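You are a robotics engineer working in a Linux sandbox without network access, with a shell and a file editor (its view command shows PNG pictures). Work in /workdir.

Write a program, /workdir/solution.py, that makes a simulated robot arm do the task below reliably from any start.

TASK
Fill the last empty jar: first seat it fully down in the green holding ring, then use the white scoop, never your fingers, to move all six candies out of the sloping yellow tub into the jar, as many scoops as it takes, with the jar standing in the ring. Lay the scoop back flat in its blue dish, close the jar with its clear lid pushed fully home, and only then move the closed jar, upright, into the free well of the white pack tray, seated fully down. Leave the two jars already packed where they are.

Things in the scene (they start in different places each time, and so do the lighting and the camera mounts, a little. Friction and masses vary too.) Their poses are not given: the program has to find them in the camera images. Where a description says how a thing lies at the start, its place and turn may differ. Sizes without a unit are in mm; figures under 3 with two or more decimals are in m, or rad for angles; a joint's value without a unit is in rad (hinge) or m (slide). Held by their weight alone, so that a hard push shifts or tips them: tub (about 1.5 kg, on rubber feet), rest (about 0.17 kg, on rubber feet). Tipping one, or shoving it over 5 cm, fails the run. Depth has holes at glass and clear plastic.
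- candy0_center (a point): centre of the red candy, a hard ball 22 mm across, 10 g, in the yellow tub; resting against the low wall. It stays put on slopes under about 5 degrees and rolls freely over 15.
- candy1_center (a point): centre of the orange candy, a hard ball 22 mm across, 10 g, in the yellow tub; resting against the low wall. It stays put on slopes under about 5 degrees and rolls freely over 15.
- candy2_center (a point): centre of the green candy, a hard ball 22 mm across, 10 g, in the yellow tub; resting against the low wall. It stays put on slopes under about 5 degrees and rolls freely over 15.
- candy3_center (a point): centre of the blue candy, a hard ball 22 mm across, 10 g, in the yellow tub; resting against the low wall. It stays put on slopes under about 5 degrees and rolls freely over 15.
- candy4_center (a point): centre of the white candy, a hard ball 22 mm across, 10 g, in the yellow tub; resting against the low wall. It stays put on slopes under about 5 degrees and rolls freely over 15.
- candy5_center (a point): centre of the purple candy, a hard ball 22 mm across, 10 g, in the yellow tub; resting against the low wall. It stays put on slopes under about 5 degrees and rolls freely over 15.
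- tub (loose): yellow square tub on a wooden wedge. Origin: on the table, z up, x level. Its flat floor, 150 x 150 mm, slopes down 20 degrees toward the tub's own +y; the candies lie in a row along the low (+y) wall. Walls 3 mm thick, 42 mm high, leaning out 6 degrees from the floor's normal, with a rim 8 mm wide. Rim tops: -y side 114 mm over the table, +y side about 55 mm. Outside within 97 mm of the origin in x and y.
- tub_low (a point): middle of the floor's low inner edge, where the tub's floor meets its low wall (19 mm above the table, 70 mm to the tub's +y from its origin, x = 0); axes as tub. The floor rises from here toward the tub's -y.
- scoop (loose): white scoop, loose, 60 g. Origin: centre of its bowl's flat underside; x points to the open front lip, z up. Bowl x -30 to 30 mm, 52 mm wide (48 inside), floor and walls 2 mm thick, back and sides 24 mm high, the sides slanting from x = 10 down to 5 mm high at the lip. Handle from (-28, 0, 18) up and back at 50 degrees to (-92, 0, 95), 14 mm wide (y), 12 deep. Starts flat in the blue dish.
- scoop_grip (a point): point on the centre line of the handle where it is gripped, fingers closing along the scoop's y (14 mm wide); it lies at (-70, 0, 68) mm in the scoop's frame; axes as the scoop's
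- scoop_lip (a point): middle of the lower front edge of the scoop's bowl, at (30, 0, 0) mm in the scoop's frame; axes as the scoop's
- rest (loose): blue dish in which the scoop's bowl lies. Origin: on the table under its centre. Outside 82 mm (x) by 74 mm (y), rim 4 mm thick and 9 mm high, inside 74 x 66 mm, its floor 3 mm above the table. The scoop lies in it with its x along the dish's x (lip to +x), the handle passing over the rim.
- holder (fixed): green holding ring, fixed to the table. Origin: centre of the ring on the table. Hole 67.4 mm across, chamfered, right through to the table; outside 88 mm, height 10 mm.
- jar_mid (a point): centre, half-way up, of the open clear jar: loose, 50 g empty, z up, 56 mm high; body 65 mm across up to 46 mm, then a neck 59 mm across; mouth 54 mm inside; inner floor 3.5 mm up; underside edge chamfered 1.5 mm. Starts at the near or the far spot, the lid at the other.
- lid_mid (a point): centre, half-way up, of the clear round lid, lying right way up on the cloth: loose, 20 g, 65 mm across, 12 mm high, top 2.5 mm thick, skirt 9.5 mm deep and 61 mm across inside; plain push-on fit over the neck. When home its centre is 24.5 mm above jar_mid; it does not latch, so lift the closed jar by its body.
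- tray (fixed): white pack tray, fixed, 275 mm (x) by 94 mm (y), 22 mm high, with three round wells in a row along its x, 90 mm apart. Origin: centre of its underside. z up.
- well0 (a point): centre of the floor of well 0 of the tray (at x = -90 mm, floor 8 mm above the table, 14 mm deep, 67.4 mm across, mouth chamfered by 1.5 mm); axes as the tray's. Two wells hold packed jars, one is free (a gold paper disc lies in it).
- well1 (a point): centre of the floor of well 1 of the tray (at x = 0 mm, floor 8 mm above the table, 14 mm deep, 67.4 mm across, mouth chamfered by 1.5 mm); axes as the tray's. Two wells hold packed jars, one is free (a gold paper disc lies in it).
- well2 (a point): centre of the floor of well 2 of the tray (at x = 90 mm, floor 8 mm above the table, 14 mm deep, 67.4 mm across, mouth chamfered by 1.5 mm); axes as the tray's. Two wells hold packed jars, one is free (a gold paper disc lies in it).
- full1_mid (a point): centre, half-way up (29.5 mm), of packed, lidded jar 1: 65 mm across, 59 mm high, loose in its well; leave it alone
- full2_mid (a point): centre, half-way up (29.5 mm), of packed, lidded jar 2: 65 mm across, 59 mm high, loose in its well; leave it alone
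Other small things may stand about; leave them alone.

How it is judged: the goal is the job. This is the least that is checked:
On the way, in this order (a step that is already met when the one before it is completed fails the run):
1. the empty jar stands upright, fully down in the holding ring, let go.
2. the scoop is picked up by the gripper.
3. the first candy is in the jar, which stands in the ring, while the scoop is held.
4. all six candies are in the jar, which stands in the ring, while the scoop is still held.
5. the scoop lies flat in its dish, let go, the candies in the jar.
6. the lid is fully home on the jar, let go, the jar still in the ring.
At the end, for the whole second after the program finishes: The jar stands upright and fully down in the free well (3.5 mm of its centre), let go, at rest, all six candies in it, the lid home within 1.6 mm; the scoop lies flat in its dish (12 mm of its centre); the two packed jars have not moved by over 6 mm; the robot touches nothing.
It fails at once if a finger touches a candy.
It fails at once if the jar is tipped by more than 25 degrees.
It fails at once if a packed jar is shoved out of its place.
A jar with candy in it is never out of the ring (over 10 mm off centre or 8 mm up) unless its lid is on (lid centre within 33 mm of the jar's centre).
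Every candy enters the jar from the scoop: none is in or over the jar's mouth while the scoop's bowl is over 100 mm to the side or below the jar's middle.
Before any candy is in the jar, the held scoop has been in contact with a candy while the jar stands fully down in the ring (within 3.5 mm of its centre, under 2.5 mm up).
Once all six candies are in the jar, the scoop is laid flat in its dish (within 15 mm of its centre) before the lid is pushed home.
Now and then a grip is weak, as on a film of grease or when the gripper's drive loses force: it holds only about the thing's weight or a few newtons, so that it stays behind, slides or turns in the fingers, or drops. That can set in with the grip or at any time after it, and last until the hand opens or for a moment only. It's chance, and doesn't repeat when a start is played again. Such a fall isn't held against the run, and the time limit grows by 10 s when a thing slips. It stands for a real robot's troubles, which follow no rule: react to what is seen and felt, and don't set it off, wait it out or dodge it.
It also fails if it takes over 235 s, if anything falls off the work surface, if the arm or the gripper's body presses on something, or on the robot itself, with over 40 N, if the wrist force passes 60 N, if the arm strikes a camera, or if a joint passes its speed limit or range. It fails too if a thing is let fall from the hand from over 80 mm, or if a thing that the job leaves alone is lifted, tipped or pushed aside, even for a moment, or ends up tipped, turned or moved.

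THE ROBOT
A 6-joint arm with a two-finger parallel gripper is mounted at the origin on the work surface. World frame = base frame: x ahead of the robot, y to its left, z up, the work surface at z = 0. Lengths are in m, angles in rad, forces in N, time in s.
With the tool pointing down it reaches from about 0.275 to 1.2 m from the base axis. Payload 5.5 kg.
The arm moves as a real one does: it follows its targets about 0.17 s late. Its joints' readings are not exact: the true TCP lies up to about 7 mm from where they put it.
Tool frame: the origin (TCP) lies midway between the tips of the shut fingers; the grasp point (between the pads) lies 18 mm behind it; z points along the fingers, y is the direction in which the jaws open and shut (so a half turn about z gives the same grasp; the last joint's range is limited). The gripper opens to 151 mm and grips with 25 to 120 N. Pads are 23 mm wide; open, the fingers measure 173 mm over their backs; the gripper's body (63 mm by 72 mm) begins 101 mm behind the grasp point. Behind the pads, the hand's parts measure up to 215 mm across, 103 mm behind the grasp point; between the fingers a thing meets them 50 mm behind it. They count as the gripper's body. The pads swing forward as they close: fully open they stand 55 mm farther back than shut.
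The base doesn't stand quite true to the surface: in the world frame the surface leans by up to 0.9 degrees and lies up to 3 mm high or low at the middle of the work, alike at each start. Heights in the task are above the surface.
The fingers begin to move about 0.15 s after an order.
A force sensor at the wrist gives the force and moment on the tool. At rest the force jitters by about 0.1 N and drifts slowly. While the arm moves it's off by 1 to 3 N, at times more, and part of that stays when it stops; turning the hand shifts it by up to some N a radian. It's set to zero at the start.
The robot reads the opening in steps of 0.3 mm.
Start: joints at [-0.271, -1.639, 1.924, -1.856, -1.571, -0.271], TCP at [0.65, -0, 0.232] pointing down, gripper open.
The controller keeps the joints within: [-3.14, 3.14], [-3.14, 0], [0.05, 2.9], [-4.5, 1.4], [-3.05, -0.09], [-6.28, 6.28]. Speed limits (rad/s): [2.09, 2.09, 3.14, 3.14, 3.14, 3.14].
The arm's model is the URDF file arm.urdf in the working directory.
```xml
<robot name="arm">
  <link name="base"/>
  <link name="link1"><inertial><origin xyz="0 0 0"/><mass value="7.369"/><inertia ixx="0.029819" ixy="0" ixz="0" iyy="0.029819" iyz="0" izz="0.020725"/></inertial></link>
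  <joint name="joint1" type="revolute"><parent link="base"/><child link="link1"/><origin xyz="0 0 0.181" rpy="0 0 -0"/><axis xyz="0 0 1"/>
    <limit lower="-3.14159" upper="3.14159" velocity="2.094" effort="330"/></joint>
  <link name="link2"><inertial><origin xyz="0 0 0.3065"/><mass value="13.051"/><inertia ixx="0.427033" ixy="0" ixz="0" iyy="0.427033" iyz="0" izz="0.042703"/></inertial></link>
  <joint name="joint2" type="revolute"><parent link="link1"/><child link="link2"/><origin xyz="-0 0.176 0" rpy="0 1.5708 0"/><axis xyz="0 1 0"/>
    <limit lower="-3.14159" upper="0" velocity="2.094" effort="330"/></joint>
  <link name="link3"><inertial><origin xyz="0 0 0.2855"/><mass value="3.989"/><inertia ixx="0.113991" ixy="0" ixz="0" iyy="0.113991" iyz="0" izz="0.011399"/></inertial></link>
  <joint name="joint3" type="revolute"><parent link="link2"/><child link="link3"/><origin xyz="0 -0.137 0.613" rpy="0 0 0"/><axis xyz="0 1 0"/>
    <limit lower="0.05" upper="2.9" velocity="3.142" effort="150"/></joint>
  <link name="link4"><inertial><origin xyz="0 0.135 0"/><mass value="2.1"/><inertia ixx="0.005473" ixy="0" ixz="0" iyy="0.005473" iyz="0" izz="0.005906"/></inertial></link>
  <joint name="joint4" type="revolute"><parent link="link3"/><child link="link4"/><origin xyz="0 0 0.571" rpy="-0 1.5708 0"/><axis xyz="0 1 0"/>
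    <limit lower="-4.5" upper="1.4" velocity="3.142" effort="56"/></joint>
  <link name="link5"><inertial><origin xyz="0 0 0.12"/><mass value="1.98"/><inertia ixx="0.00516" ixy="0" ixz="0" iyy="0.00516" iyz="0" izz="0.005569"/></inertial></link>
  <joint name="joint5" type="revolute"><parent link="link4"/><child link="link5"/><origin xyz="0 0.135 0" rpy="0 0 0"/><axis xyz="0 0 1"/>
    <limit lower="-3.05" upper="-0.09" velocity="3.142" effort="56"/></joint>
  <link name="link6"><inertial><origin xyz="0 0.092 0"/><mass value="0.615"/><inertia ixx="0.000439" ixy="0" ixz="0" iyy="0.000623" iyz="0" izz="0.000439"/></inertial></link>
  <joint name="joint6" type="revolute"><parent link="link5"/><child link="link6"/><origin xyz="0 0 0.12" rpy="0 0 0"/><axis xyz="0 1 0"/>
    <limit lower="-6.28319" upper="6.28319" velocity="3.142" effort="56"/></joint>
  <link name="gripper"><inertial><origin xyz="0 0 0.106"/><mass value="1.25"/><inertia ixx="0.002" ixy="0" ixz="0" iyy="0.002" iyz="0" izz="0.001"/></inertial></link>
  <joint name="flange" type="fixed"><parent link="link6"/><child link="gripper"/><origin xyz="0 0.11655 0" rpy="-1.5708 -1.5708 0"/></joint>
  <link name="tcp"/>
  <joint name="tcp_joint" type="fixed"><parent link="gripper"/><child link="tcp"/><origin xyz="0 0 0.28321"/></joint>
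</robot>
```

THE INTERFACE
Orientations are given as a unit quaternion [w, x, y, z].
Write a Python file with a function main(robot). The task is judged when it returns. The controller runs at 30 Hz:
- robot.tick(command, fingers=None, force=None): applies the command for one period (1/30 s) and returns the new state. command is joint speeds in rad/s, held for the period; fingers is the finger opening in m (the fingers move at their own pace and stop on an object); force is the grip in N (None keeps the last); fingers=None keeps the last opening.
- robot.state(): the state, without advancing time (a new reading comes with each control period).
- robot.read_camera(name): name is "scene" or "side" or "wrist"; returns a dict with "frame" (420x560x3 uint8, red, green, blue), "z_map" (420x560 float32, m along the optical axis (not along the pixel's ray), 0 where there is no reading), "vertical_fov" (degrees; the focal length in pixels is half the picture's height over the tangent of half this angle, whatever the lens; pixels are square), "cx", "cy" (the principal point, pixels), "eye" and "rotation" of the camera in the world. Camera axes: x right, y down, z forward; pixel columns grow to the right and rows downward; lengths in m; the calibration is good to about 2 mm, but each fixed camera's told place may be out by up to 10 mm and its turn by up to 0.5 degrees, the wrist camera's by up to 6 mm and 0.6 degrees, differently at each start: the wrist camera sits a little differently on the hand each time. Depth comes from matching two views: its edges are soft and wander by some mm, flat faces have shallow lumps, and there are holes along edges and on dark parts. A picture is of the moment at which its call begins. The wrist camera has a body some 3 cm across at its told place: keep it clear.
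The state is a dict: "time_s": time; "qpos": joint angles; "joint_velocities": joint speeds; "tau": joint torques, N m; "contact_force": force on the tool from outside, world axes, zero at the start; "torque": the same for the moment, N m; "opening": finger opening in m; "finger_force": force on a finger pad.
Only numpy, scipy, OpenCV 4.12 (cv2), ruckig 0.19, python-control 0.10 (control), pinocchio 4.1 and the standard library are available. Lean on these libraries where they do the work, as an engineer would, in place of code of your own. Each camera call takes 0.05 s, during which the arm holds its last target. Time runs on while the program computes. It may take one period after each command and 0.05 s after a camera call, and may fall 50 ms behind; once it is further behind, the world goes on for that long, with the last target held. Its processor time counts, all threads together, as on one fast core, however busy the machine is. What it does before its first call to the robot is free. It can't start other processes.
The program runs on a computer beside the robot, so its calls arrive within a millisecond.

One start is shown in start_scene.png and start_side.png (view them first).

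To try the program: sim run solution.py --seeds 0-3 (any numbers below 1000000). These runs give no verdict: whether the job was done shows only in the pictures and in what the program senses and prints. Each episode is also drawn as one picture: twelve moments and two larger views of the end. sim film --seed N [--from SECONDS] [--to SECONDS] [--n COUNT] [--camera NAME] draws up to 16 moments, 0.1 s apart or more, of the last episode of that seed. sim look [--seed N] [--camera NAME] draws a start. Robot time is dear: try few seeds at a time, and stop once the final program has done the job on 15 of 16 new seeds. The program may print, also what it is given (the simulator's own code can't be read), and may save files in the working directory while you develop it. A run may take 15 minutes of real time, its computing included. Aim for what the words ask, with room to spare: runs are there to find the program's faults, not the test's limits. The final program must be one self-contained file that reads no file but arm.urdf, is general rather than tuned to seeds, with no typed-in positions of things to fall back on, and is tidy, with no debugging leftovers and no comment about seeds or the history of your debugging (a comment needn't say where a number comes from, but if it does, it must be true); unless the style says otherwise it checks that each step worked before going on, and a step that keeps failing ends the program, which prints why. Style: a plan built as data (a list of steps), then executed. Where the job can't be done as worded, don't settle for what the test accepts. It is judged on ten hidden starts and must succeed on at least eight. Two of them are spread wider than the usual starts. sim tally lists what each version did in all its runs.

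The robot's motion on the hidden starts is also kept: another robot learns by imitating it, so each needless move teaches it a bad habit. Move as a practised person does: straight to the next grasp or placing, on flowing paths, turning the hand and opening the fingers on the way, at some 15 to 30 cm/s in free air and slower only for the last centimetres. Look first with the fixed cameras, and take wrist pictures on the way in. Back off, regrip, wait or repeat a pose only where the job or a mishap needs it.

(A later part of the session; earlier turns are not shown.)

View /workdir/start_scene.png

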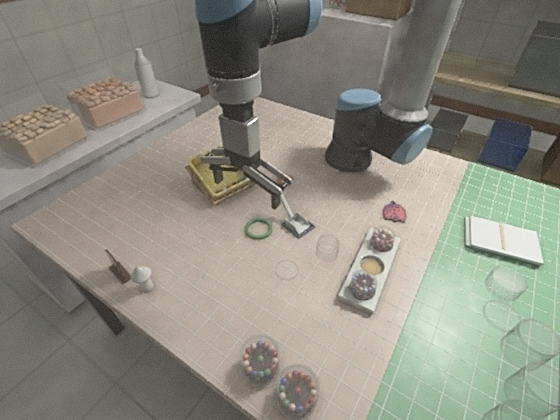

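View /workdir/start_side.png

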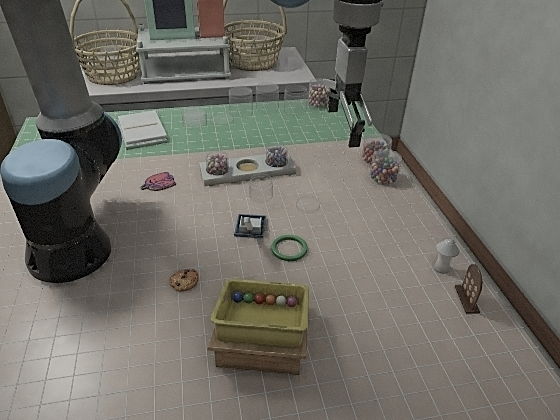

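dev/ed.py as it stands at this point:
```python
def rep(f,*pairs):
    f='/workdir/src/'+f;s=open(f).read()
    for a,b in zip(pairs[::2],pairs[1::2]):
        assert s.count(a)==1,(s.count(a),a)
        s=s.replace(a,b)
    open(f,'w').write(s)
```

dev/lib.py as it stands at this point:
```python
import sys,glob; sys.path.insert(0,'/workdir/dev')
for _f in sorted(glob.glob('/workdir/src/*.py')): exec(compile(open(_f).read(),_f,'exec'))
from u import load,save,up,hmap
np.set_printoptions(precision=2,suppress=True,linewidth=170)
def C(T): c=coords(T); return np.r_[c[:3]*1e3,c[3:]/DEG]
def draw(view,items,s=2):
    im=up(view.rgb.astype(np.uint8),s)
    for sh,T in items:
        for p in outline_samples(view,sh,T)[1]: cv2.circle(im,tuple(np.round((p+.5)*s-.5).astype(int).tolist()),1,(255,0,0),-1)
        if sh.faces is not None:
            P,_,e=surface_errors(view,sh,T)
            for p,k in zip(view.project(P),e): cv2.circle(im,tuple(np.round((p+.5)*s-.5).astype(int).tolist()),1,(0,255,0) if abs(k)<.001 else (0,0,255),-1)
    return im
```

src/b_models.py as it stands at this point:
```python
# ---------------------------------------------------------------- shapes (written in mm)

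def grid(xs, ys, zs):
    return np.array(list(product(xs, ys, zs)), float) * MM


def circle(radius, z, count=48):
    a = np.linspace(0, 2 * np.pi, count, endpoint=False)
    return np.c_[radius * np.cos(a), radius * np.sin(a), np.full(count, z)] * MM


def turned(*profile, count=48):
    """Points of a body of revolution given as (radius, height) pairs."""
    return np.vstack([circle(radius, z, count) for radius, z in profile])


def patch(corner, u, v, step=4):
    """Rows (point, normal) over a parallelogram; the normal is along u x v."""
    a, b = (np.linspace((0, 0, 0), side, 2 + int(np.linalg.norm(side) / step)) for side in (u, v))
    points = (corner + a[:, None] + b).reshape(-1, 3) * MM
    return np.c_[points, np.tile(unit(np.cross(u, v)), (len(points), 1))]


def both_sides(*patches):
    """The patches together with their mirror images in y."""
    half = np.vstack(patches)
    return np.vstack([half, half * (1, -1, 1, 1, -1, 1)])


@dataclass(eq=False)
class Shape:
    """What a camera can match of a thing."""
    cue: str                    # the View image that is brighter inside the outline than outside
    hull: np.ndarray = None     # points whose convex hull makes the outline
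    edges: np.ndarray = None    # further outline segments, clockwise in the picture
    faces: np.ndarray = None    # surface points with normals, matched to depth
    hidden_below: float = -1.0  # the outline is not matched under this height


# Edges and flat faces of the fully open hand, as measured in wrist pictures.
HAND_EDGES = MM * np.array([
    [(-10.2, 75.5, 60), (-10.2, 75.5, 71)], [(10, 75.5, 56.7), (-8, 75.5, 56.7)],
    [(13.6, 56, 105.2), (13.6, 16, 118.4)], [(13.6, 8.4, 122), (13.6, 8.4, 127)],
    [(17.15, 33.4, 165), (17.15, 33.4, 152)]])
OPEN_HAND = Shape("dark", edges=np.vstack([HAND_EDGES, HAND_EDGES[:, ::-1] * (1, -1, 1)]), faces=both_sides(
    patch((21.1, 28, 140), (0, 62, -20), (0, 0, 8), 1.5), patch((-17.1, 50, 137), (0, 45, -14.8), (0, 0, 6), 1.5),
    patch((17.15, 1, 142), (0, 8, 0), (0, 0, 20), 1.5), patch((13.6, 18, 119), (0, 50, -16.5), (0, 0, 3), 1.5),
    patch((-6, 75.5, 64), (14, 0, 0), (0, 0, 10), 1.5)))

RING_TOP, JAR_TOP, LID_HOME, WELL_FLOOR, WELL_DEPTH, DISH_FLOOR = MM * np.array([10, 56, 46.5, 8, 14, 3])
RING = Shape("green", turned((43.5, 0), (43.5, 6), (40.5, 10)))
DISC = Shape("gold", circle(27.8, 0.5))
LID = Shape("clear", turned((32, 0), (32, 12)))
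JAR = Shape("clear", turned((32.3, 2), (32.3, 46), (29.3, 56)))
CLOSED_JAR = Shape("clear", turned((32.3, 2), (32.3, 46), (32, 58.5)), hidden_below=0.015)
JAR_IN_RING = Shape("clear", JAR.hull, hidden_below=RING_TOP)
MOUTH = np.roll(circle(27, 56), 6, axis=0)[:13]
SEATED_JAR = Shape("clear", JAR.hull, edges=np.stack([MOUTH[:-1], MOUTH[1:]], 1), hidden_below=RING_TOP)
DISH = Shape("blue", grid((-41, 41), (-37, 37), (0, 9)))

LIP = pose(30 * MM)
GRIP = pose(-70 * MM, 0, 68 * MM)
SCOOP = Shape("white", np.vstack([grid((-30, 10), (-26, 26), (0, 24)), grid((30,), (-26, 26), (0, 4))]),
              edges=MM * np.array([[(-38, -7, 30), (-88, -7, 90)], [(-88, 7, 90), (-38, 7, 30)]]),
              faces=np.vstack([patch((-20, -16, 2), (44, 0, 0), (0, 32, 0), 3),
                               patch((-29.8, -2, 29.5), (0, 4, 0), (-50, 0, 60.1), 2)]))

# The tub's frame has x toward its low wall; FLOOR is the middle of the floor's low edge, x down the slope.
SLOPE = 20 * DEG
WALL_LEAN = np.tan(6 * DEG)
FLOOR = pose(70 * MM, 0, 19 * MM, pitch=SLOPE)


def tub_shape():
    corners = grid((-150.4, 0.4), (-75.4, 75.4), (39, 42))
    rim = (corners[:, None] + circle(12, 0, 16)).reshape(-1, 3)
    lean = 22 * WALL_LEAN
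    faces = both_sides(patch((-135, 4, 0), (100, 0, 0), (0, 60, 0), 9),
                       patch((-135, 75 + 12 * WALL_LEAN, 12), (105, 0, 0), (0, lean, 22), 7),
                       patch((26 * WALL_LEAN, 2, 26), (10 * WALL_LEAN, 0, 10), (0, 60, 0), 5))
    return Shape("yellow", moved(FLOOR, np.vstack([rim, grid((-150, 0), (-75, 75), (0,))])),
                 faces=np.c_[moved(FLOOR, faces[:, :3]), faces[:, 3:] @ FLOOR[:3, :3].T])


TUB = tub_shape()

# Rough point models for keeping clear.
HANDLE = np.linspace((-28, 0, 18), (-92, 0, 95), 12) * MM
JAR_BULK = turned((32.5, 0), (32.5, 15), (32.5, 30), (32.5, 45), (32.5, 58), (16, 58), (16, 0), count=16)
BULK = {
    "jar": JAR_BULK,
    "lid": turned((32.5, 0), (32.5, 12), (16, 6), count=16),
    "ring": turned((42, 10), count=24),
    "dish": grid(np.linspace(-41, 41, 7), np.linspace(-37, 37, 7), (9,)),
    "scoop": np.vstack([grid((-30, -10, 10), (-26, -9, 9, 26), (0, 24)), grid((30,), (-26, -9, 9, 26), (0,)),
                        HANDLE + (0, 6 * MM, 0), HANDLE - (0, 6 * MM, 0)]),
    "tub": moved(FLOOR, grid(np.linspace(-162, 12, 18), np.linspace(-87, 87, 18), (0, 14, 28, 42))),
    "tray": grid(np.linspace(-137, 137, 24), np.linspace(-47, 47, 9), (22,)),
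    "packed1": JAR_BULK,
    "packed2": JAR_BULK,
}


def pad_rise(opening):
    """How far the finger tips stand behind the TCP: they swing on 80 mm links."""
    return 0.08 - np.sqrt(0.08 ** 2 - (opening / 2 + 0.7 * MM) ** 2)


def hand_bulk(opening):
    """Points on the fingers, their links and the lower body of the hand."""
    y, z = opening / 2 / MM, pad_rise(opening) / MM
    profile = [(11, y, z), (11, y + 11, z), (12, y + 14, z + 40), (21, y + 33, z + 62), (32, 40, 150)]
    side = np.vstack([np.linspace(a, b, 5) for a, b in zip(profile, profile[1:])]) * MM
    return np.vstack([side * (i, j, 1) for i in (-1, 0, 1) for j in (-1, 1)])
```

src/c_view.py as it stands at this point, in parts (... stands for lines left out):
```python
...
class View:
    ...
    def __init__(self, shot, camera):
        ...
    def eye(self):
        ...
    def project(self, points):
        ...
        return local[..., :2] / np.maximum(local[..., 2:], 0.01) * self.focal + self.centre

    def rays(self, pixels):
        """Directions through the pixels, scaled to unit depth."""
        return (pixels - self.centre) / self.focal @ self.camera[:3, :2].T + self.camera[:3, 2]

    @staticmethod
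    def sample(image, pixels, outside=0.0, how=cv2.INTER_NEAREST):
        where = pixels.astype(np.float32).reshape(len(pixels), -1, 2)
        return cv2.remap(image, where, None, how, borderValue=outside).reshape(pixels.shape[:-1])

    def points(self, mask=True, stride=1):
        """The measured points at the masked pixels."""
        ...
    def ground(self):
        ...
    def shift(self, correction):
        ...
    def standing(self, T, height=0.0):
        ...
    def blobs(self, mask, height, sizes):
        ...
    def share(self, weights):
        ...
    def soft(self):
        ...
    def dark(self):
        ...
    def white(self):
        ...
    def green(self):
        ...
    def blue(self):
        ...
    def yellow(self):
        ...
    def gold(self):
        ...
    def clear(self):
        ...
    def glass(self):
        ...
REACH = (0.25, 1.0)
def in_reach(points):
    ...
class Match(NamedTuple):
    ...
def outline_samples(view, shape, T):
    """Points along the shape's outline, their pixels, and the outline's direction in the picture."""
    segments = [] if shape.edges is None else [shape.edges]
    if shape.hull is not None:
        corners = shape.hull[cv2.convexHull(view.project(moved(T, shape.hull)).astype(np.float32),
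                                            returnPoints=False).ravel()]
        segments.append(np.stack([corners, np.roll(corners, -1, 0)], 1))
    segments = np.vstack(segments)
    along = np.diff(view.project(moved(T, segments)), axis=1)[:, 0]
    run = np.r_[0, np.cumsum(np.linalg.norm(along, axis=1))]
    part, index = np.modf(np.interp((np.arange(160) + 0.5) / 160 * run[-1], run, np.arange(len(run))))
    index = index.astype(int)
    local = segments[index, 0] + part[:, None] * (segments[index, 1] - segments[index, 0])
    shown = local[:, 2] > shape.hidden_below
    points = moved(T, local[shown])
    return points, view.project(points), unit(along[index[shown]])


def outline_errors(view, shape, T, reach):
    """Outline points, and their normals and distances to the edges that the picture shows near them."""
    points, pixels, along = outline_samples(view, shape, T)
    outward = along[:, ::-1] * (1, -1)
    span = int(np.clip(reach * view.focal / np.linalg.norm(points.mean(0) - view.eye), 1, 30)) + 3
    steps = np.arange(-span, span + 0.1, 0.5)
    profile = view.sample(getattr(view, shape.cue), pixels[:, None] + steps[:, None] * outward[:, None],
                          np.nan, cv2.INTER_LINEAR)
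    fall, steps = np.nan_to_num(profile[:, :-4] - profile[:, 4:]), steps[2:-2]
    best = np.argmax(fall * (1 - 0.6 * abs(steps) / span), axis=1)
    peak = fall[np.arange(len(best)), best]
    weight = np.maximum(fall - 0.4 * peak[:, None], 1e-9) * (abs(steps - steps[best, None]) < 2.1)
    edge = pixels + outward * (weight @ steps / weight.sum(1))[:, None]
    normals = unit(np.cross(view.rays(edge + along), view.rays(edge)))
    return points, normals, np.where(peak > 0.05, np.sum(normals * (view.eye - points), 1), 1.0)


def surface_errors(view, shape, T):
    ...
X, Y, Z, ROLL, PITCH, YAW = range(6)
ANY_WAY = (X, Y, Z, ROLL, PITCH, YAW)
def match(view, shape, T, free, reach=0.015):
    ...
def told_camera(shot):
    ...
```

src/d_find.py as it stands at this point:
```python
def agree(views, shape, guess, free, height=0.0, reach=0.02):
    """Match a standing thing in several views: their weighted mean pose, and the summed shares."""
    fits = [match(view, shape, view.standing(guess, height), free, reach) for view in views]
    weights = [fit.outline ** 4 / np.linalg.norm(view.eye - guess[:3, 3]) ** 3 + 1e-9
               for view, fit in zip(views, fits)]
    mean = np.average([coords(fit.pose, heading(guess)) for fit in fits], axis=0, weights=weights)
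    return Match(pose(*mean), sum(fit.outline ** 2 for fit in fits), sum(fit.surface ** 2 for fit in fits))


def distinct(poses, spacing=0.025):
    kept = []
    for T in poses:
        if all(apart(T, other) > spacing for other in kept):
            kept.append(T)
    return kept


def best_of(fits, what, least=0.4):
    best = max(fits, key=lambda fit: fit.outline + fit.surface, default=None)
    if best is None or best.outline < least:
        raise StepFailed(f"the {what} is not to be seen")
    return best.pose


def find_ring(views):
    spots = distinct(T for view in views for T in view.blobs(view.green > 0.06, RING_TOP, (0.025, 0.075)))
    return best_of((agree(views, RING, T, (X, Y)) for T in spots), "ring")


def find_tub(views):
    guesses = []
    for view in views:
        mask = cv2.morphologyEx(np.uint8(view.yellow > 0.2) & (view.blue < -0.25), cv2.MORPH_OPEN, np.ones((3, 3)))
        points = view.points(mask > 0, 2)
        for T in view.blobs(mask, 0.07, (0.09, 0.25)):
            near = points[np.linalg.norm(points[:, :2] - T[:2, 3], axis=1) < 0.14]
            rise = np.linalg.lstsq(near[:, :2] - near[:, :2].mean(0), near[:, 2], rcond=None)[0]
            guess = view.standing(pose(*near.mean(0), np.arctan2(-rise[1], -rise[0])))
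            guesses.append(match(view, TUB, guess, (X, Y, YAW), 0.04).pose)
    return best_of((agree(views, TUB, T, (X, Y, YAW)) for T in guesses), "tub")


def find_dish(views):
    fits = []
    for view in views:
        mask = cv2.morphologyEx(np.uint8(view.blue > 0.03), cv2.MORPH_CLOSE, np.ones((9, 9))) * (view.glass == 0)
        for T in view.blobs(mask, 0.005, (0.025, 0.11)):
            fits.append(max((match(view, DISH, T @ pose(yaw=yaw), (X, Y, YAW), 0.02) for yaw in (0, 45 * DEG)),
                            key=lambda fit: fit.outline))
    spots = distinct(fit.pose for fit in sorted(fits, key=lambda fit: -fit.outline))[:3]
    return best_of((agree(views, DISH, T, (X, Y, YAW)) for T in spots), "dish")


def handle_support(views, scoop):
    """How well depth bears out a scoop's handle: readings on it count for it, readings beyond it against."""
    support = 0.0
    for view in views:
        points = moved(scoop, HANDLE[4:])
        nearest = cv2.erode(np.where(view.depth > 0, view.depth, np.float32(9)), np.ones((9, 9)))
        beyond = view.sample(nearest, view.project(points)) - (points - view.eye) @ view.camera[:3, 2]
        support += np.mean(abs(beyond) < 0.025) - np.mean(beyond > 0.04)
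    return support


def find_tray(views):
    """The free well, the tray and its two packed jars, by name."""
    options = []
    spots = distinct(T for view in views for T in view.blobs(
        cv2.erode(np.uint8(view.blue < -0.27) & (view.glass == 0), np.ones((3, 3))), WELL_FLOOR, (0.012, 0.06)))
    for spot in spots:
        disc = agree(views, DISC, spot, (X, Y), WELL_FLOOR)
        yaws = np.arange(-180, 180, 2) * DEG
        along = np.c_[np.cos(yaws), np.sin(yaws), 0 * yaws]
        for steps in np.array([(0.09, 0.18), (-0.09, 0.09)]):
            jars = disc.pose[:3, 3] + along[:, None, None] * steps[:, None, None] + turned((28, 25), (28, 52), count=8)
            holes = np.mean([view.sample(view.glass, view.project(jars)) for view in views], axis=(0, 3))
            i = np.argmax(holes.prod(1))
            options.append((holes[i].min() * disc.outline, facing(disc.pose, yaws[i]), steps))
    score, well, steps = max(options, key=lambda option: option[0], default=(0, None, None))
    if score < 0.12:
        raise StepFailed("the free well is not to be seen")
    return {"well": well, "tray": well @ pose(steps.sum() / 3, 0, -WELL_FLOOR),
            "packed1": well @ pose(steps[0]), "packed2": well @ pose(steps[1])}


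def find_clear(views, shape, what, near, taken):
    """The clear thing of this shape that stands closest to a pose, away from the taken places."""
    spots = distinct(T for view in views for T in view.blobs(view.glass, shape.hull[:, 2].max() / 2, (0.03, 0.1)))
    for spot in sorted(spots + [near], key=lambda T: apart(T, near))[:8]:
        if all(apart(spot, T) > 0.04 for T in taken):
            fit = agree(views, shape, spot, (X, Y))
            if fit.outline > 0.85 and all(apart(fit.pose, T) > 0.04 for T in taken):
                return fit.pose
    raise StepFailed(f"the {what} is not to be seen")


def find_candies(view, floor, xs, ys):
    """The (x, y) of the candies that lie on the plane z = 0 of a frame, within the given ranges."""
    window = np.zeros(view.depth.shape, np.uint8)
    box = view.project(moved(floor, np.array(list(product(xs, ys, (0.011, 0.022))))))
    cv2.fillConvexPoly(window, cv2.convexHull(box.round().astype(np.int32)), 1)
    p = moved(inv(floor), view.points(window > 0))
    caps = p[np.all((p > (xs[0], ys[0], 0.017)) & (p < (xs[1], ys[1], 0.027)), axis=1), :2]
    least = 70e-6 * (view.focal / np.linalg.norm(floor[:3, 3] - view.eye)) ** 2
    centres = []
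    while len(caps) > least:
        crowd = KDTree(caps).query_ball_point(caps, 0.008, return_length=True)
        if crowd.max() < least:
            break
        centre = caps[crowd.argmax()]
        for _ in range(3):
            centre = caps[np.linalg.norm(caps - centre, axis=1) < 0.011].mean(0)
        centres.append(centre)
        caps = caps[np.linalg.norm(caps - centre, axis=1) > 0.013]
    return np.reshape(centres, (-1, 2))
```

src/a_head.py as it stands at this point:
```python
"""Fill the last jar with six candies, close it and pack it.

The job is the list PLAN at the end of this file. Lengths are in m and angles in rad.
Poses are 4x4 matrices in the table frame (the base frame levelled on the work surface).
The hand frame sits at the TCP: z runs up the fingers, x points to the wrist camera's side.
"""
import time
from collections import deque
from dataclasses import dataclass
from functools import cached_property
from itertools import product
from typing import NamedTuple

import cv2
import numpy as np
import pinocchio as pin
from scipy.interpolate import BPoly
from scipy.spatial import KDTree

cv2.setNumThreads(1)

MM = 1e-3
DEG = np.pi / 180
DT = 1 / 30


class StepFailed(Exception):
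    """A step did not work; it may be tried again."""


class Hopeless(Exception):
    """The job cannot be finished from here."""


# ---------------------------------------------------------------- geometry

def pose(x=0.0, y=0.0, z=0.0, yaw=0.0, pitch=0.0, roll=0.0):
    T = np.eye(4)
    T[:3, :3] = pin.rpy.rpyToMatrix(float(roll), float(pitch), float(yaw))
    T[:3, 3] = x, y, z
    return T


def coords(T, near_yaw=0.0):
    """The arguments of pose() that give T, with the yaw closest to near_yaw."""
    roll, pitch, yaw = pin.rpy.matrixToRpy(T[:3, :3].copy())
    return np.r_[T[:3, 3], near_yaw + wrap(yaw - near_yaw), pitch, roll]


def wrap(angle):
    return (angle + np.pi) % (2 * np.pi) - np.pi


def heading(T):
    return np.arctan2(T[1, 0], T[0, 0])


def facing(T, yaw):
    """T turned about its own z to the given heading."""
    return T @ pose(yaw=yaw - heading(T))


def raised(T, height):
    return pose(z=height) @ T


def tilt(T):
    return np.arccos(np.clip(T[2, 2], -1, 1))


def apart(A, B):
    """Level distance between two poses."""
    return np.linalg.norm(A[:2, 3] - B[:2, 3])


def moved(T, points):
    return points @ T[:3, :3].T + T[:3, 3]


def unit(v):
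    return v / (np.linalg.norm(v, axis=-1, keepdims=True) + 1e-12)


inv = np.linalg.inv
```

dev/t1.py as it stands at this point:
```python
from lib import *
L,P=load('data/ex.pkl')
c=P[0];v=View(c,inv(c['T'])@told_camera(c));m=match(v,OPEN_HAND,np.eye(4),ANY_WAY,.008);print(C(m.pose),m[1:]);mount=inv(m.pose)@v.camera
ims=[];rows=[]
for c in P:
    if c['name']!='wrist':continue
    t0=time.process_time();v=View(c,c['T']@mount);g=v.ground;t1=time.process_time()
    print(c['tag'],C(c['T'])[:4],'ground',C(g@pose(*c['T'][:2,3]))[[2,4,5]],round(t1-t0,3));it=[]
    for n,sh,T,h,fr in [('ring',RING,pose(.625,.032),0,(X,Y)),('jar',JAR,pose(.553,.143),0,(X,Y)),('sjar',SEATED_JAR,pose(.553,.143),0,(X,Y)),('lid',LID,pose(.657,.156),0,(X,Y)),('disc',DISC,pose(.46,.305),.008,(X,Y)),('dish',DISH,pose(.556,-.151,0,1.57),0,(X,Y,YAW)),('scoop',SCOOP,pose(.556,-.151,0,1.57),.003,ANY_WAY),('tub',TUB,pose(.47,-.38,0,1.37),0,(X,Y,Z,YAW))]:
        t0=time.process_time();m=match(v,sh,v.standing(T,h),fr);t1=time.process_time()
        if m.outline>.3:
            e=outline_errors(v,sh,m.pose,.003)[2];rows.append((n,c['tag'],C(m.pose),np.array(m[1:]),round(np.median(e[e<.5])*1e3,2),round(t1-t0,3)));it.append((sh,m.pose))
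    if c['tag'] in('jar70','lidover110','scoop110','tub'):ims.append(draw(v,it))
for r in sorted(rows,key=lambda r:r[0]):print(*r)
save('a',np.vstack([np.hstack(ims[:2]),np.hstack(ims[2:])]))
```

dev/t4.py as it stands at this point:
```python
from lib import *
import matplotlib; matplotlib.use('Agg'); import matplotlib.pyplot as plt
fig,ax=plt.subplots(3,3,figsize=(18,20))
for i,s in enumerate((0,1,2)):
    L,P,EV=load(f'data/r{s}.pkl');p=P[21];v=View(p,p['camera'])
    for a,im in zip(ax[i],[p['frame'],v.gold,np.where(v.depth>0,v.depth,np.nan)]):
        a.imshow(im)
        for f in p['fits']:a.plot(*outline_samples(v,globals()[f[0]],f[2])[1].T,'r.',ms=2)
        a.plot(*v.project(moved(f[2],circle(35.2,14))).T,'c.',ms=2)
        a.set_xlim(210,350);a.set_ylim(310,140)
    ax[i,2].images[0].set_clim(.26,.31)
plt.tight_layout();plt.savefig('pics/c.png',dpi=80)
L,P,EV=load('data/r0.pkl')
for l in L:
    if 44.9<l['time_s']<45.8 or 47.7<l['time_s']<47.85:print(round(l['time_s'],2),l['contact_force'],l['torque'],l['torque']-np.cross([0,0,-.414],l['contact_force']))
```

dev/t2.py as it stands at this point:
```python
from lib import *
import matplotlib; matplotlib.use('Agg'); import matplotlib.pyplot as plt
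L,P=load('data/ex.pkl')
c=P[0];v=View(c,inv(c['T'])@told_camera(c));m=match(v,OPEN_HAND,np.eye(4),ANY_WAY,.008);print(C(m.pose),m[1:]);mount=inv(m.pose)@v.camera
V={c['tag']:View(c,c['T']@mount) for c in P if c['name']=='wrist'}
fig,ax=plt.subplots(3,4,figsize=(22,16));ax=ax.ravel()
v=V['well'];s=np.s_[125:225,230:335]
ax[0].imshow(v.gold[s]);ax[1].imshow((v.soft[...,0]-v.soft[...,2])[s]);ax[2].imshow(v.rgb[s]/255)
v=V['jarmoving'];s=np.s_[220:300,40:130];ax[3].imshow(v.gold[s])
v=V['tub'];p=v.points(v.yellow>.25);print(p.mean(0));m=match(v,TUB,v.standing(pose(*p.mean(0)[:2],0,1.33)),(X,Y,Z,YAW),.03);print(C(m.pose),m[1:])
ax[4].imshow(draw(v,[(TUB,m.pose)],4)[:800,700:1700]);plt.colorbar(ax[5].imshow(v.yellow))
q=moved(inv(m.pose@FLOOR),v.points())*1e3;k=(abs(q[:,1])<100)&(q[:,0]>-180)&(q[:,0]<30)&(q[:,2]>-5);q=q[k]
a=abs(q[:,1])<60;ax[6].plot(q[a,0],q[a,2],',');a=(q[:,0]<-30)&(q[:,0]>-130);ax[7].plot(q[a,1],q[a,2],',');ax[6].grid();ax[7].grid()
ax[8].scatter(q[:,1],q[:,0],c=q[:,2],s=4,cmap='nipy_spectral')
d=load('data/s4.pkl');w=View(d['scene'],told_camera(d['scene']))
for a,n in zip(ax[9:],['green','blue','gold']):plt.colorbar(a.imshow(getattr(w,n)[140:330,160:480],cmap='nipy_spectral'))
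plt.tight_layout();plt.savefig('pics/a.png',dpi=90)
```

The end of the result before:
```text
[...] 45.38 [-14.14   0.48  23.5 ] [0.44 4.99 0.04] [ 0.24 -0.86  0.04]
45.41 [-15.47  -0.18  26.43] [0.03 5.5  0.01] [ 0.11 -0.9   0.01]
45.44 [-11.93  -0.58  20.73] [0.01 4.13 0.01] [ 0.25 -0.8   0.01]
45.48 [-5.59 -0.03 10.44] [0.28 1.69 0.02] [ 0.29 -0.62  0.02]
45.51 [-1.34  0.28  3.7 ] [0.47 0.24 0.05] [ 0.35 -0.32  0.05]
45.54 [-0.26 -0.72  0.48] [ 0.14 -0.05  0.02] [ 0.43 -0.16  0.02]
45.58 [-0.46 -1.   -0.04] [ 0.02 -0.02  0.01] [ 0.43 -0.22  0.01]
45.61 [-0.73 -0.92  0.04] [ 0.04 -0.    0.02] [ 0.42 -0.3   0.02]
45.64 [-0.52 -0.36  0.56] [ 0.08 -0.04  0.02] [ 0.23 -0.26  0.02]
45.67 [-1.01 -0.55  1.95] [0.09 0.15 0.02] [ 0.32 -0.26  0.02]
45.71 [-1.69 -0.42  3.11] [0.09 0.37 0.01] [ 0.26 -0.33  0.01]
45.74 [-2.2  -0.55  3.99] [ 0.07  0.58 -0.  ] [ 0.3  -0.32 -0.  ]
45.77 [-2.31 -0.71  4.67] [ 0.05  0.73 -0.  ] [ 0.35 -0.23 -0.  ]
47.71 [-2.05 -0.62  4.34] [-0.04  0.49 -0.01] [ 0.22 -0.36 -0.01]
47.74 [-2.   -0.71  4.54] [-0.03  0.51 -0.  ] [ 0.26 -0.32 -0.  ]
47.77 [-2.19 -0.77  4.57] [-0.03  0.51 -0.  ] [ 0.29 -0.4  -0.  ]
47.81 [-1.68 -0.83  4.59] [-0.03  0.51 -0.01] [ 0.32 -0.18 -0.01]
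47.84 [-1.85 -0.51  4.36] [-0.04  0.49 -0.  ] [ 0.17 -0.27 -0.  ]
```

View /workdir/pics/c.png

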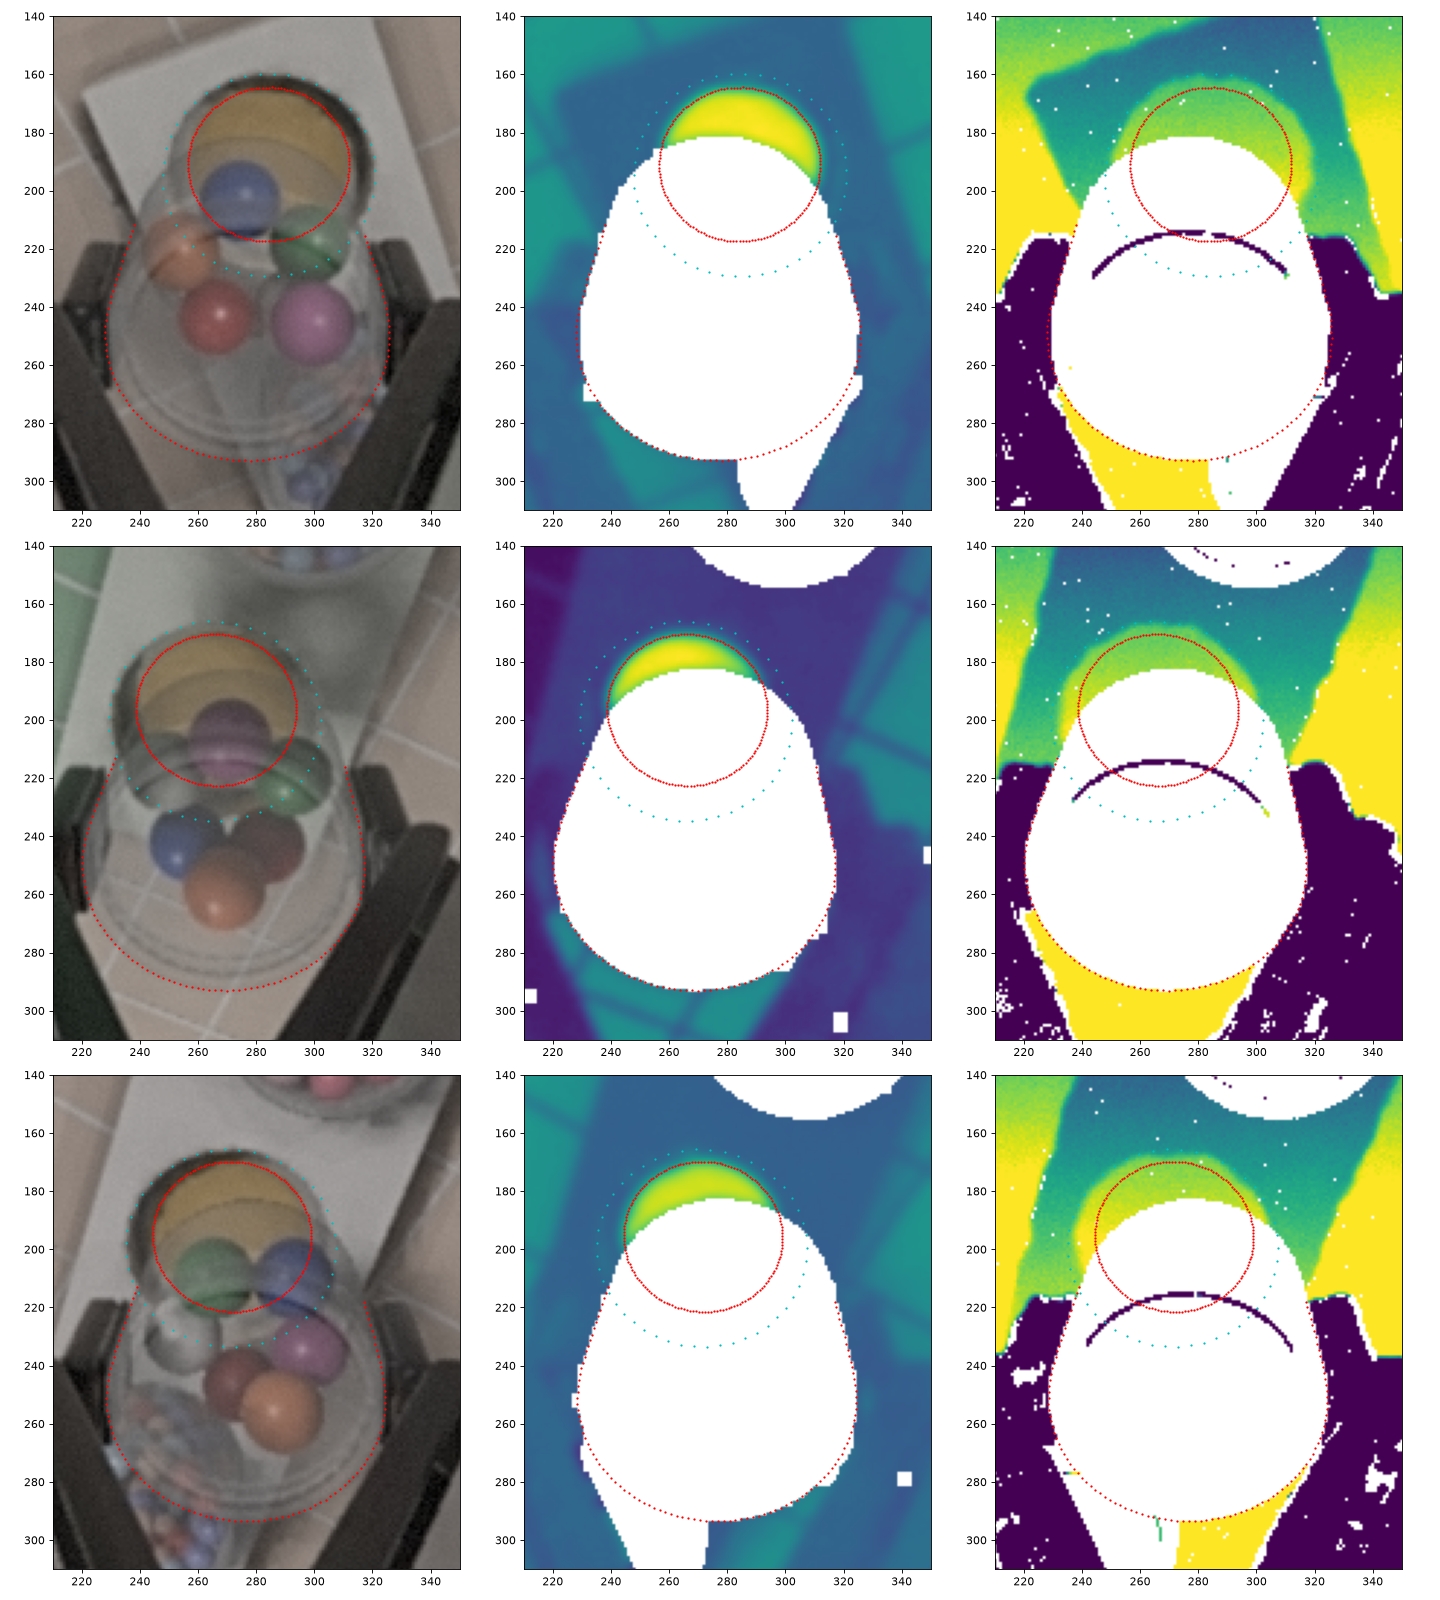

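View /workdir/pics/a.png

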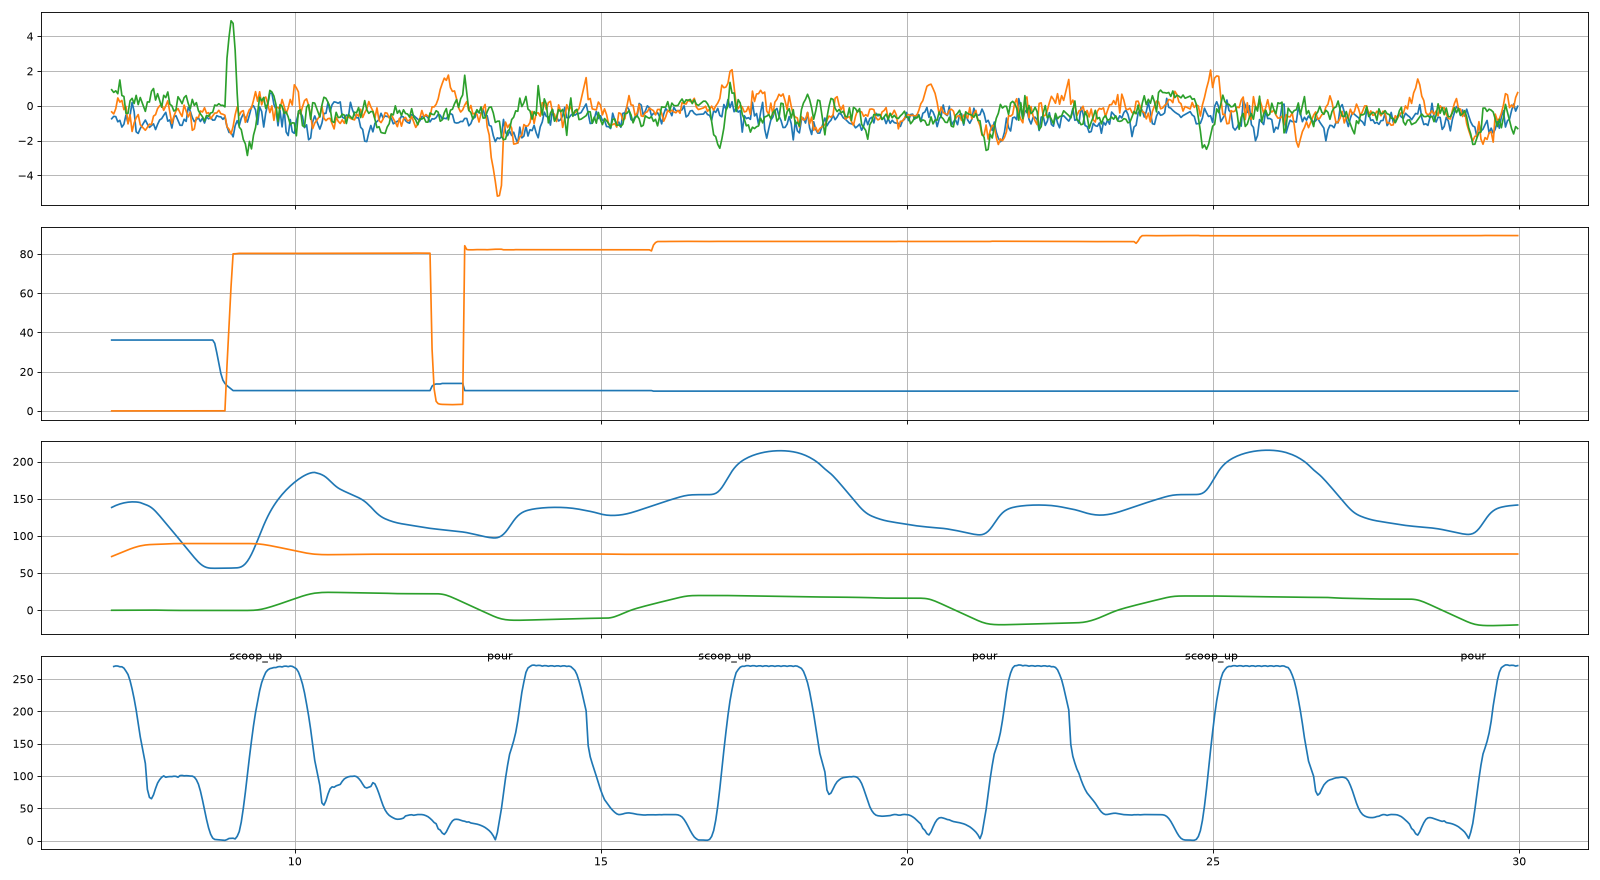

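```bash
cd /workdir; cd dev; python3 - <<'E'
from ed import rep
rep('b_models.py',"    hidden_below: float = -1.0  # the outline is not matched under this height","    band: tuple = (-1.0, 1.0)   # the outline is matched only between these heights",
"hidden_below=0.015)","band=(WELL_DEPTH, 1.0))\nJAR_BODY = Shape(\"clear\", JAR.hull, band=(0.0, 0.04))",
'JAR.hull, hidden_below=RING_TOP)','JAR.hull, band=(RING_TOP, 1.0))','1), hidden_below=RING_TOP)','1), band=(RING_TOP, 1.0))')
rep('c_view.py',"local[:, 2] > shape.hidden_below","(local[:, 2] > shape.band[0]) & (local[:, 2] < shape.band[1])")
rep('d_find.py',"def find_candies(",'''def find_clutter(views, known):
    """Places that all the views show as filled, by clear or opaque things other than the known ones."""
    cells = np.mgrid[0:REACH[1]:0.012, -REACH[1]:REACH[1]:0.012, 0.03:0.14:0.02].reshape(3, -1).T
    cells = moved(views[0].ground, cells[in_reach(cells)])
    for view in views:
        pixels = view.project(cells)
        behind = (cells - view.eye) @ view.camera[:3, 2] - view.sample(view.depth, pixels)
        cells = cells[(view.sample(view.glass, pixels) > 0) | (abs(behind - 0.01) < 0.02)]
    return cells[known.query(cells)[0] > 0.035]


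def find_candies(''')
rep('c_view.py','''        where = pixels.astype(np.float32).reshape(len(pixels), -1, 2)
        return cv2.remap(image, where, None, how, borderValue=outside).reshape(pixels.shape[:-1])
''','''        return map_coordinates(image, (pixels[..., 1], pixels[..., 0]), order=order, cval=outside)
''',"how=cv2.INTER_NEAREST","order=0","""outward[:, None],
                          np.nan, cv2.INTER_LINEAR)""","outward[:, None], np.nan, 1)")
rep('a_head.py',"from scipy.spatial import KDTree","from scipy.ndimage import map_coordinates\nfrom scipy.spatial import KDTree\nfrom scipy.spatial.transform import Rotation")
E
cd ..; cat > dev/t5.py <<'E'
from lib import *
import matplotlib; matplotlib.use('Agg'); import matplotlib.pyplot as plt
L,P=load('data/ex.pkl')
c=P[0];v=View(c,inv(c['T'])@told_camera(c));m=match(v,OPEN_HAND,np.eye(4),ANY_WAY,.008);mount=inv(m.pose)@v.camera
V={c['tag']:View(c,c['T']@mount) for c in P if c['name']=='wrist'}
def chk(v,T):
    m=match(v,DISC,v.standing(T,.008),(X,Y));e=outline_errors(v,DISC,m.pose,.003)[2]
    vv,uu=np.mgrid[:420,:560];h=moved(inv(v.ground),v.eye+v.rays(np.stack([uu,vv],-1))*v.depth[...,None])[...,2];v.low=np.where(v.depth>0,-h/.014,np.nan).astype(np.float32)
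    W=Shape('low',circle(34,9));w=match(v,W,m.pose,(X,Y),.003);e2=outline_errors(v,W,w.pose,.003)[2]
    print(C(m.pose)[:3],round(m.outline,2),np.median(e[e<.5]*1e3).round(2),'mouth',(C(w.pose)-C(m.pose))[:2],round(w.outline,2),np.median(e2[e2<.5]*1e3).round(2))
chk(V['well'],pose(.476,.301))
for s in (0,1,2):
    L,P,EV=load(f'data/r{s}.pkl');p=P[21];v=View(p,p['camera']);f=p['fits']
    chk(v,f[1][2])
    for sh in JAR_BODY,CLOSED_JAR:
        m=match(v,sh,f[0][1],(X,),.004);print('   ',C(inv(f[0][1])@m.pose)[:3],m.outline)
    m=match(v,Shape('clear',CLOSED_JAR.hull),f[0][1],(X,Z,PITCH),.004);print('   ',C(inv(f[0][1])@m.pose),m.outline)
    for i,sh in (19,LID),(4,JAR):
        p=P[i];v=View(p,p['camera']);f=p['fits'];m=match(v,sh,f[0][1],(X,Z,PITCH),.004);print('   ',i,C(inv(f[0][1])@m.pose),m.outline)
class R:
    def __init__(s,d):s.d=d
    def state(s):return s.d['state']
    def read_camera(s,n):return s.d[n]
fig,ax=plt.subplots(2,3,figsize=(20,10))
for s,a in enumerate(ax.ravel()):
    d=load(f'data/s{s}.pkl');j=Job(R(d));j.survey();V=j.look_around();k=j.obstacles();c=find_clutter(V[:2],k)
    if s in(2,4):chk(V[2],j.at['well'])
    a.plot(-k.data[:,1],k.data[:,0],'k,');a.scatter(-c[:,1],c[:,0],c=c[:,2],s=8,vmin=.03,vmax=.13);a.set_aspect(1);a.grid()
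plt.tight_layout();plt.savefig('pics/a.png',dpi=80)
E
python3 dev/t5.py 2>&1
```

View /workdir/pics/a.png

```text
[478.45 300.86  13.95] 1.0 -0.23 mouth [-0.54  0.13] 0.79 -0.71
[480.13 301.02  13.71] 0.51 0.08 mouth [0.12 0.25] 0.5 -0.01
    [1.15 0.   0.  ] 0.9859154929577465
    [1.45 0.   0.  ] 0.7924528301886793
    [ 0.92  0.   -1.44  0.   -0.69 -0.  ] 0.85625
    19 [-0.55  0.   -2.52  0.    2.2   0.  ] 0.8625
    4 [ 0.25 -0.   -1.58 -0.   -1.01  0.  ] 0.98125
[383.89 399.6   13.39] 0.43 -0.02 mouth [-0.33 -1.08] 0.49 -0.02
    [ 0.29  0.   -0.  ] 0.9859154929577465
    [ 0.45 -0.    0.  ] 0.9719626168224299
    [ 0.16  0.   -0.25  0.    0.17 -0.  ] 0.98125
    19 [-0.63 -0.   -1.88  0.    2.56  0.  ] 0.9125
    4 [ 0.26  0.   -0.44  0.   -1.13 -0.  ] 0.99375
[537.03 249.66  12.24] 0.46 0.02 mouth [-0.78 -0.32] 0.49 -0.04
    [ 0.86 -0.   -0.  ] 0.9859154929577465
    [ 0.26 -0.    0.  ] 0.7169811320754716
    [ 1.17 -0.    1.09  0.   -0.37 -0.  ] 0.81875
    19 [-0.11  0.   -0.87  0.    2.24  0.  ] 0.875
    4 [-0.16  0.    0.04  0.   -0.55 -0.  ] 0.98125
[535.17 249.05   8.85] 1.0 -0.66 mouth [-1.61 -0.41] 0.67 -1.3
[555.98 329.96  11.28] 0.93 -0.91 mouth [ 0.75 -0.18] 0.84 -1.12
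```

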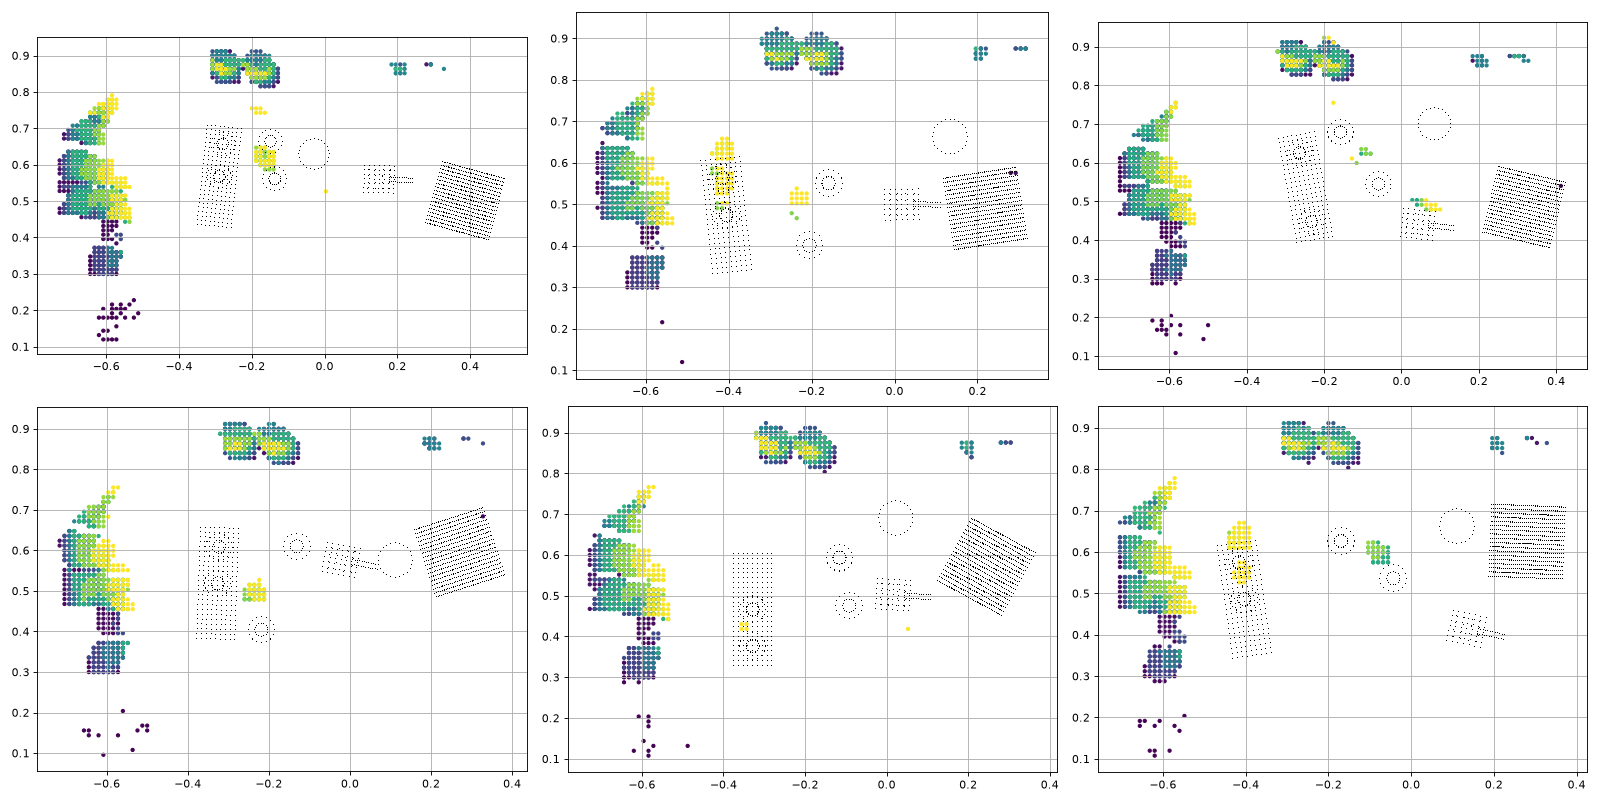

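```bash
cd /workdir; cat > dev/t6.py <<'E'
from lib import *
V={'LID':[],'JAR':[]}
for s in (0,1,2,3,4):
    L,P,EV=load(f'data/r{s}.pkl')
    for p in P[2:]:
        for f in p.get('fits',[]):
            if f[0] in V and f[3]>.97 and f[2][2,3]<.01 and p is not P[5]:V[f[0]].append((View(p,p['camera']),f[2]))
def sc(sh,k):
    E=np.concatenate([outline_errors(v,sh,match(v,sh,T,(X,Y),.002).pose,.002)[2] for v,T in V[k]]);E=E[abs(E)<.0015]*1e3;return '%.3f %.3f'%(np.sqrt((E**2).mean()),E.mean())
print(len(V['LID']),len(V['JAR']))
for r in (31.8,32,32.2,32.4):
    print(r,[sc(Shape('clear',turned((r-b,0),(r,b),(r,12-c),(r-c,12))),'LID') for b,c in ((0,0),(0,1),(0,2),(0,3),(1,1),(1,2))])
for r in (32.1,32.3,32.5):
    print(r,[sc(Shape('clear',turned((r,b),(r,46),(r-3,56))),'JAR') for b in (0,1.5,2.5,3.5,5)])
for r in (26.5,26.75,27,27.25):
    out=[]
    for v,T in V['JAR']:
        T=match(v,JAR,T,(X,Y),.002).pose;d=v.eye-T[:3,3];T=facing(T,np.arctan2(d[1],d[0]));M=np.roll(circle(r,56),6,0)[:13]
        e=outline_errors(v,Shape('clear',edges=np.stack([M[:-1],M[1:]],1)),T,.002)[2];out.append(np.median(e)*1e3)
    print(r,np.array(out))
E
python3 dev/t6.py 2>&1
```

```text
7 7
31.8 ['0.389 0.196', '0.492 0.373', '0.634 0.550', '0.790 0.711', '0.553 0.457', '0.711 0.632']
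32 ['0.332 0.006', '0.368 0.182', '0.479 0.360', '0.630 0.538', '0.414 0.268', '0.551 0.446']
32.2 ['0.378 -0.182', '0.318 -0.005', '0.360 0.170', '0.478 0.350', '0.323 0.077', '0.413 0.256']
32.4 ['0.499 -0.372', '0.373 -0.192', '0.317 -0.017', '0.365 0.159', '0.334 -0.109', '0.335 0.067']
32.1 ['0.357 0.186', '0.386 0.264', '0.427 0.316', '0.477 0.369', '0.563 0.446']
32.3 ['0.305 -0.005', '0.294 0.072', '0.312 0.124', '0.350 0.176', '0.429 0.255']
32.5 ['0.360 -0.197', '0.310 -0.120', '0.296 -0.068', '0.304 -0.016', '0.354 0.063']
26.5 [-0.6  -0.55 -0.7  -0.82 -0.63 -0.52 -0.63]
26.75 [-0.37 -0.27 -0.49 -0.51 -0.37 -0.25 -0.36]
27 [-0.16 -0.06 -0.23 -0.31 -0.16 -0.03 -0.16]
27.25 [ 0.11  0.2   0.01 -0.09  0.13  0.23  0.14]
```

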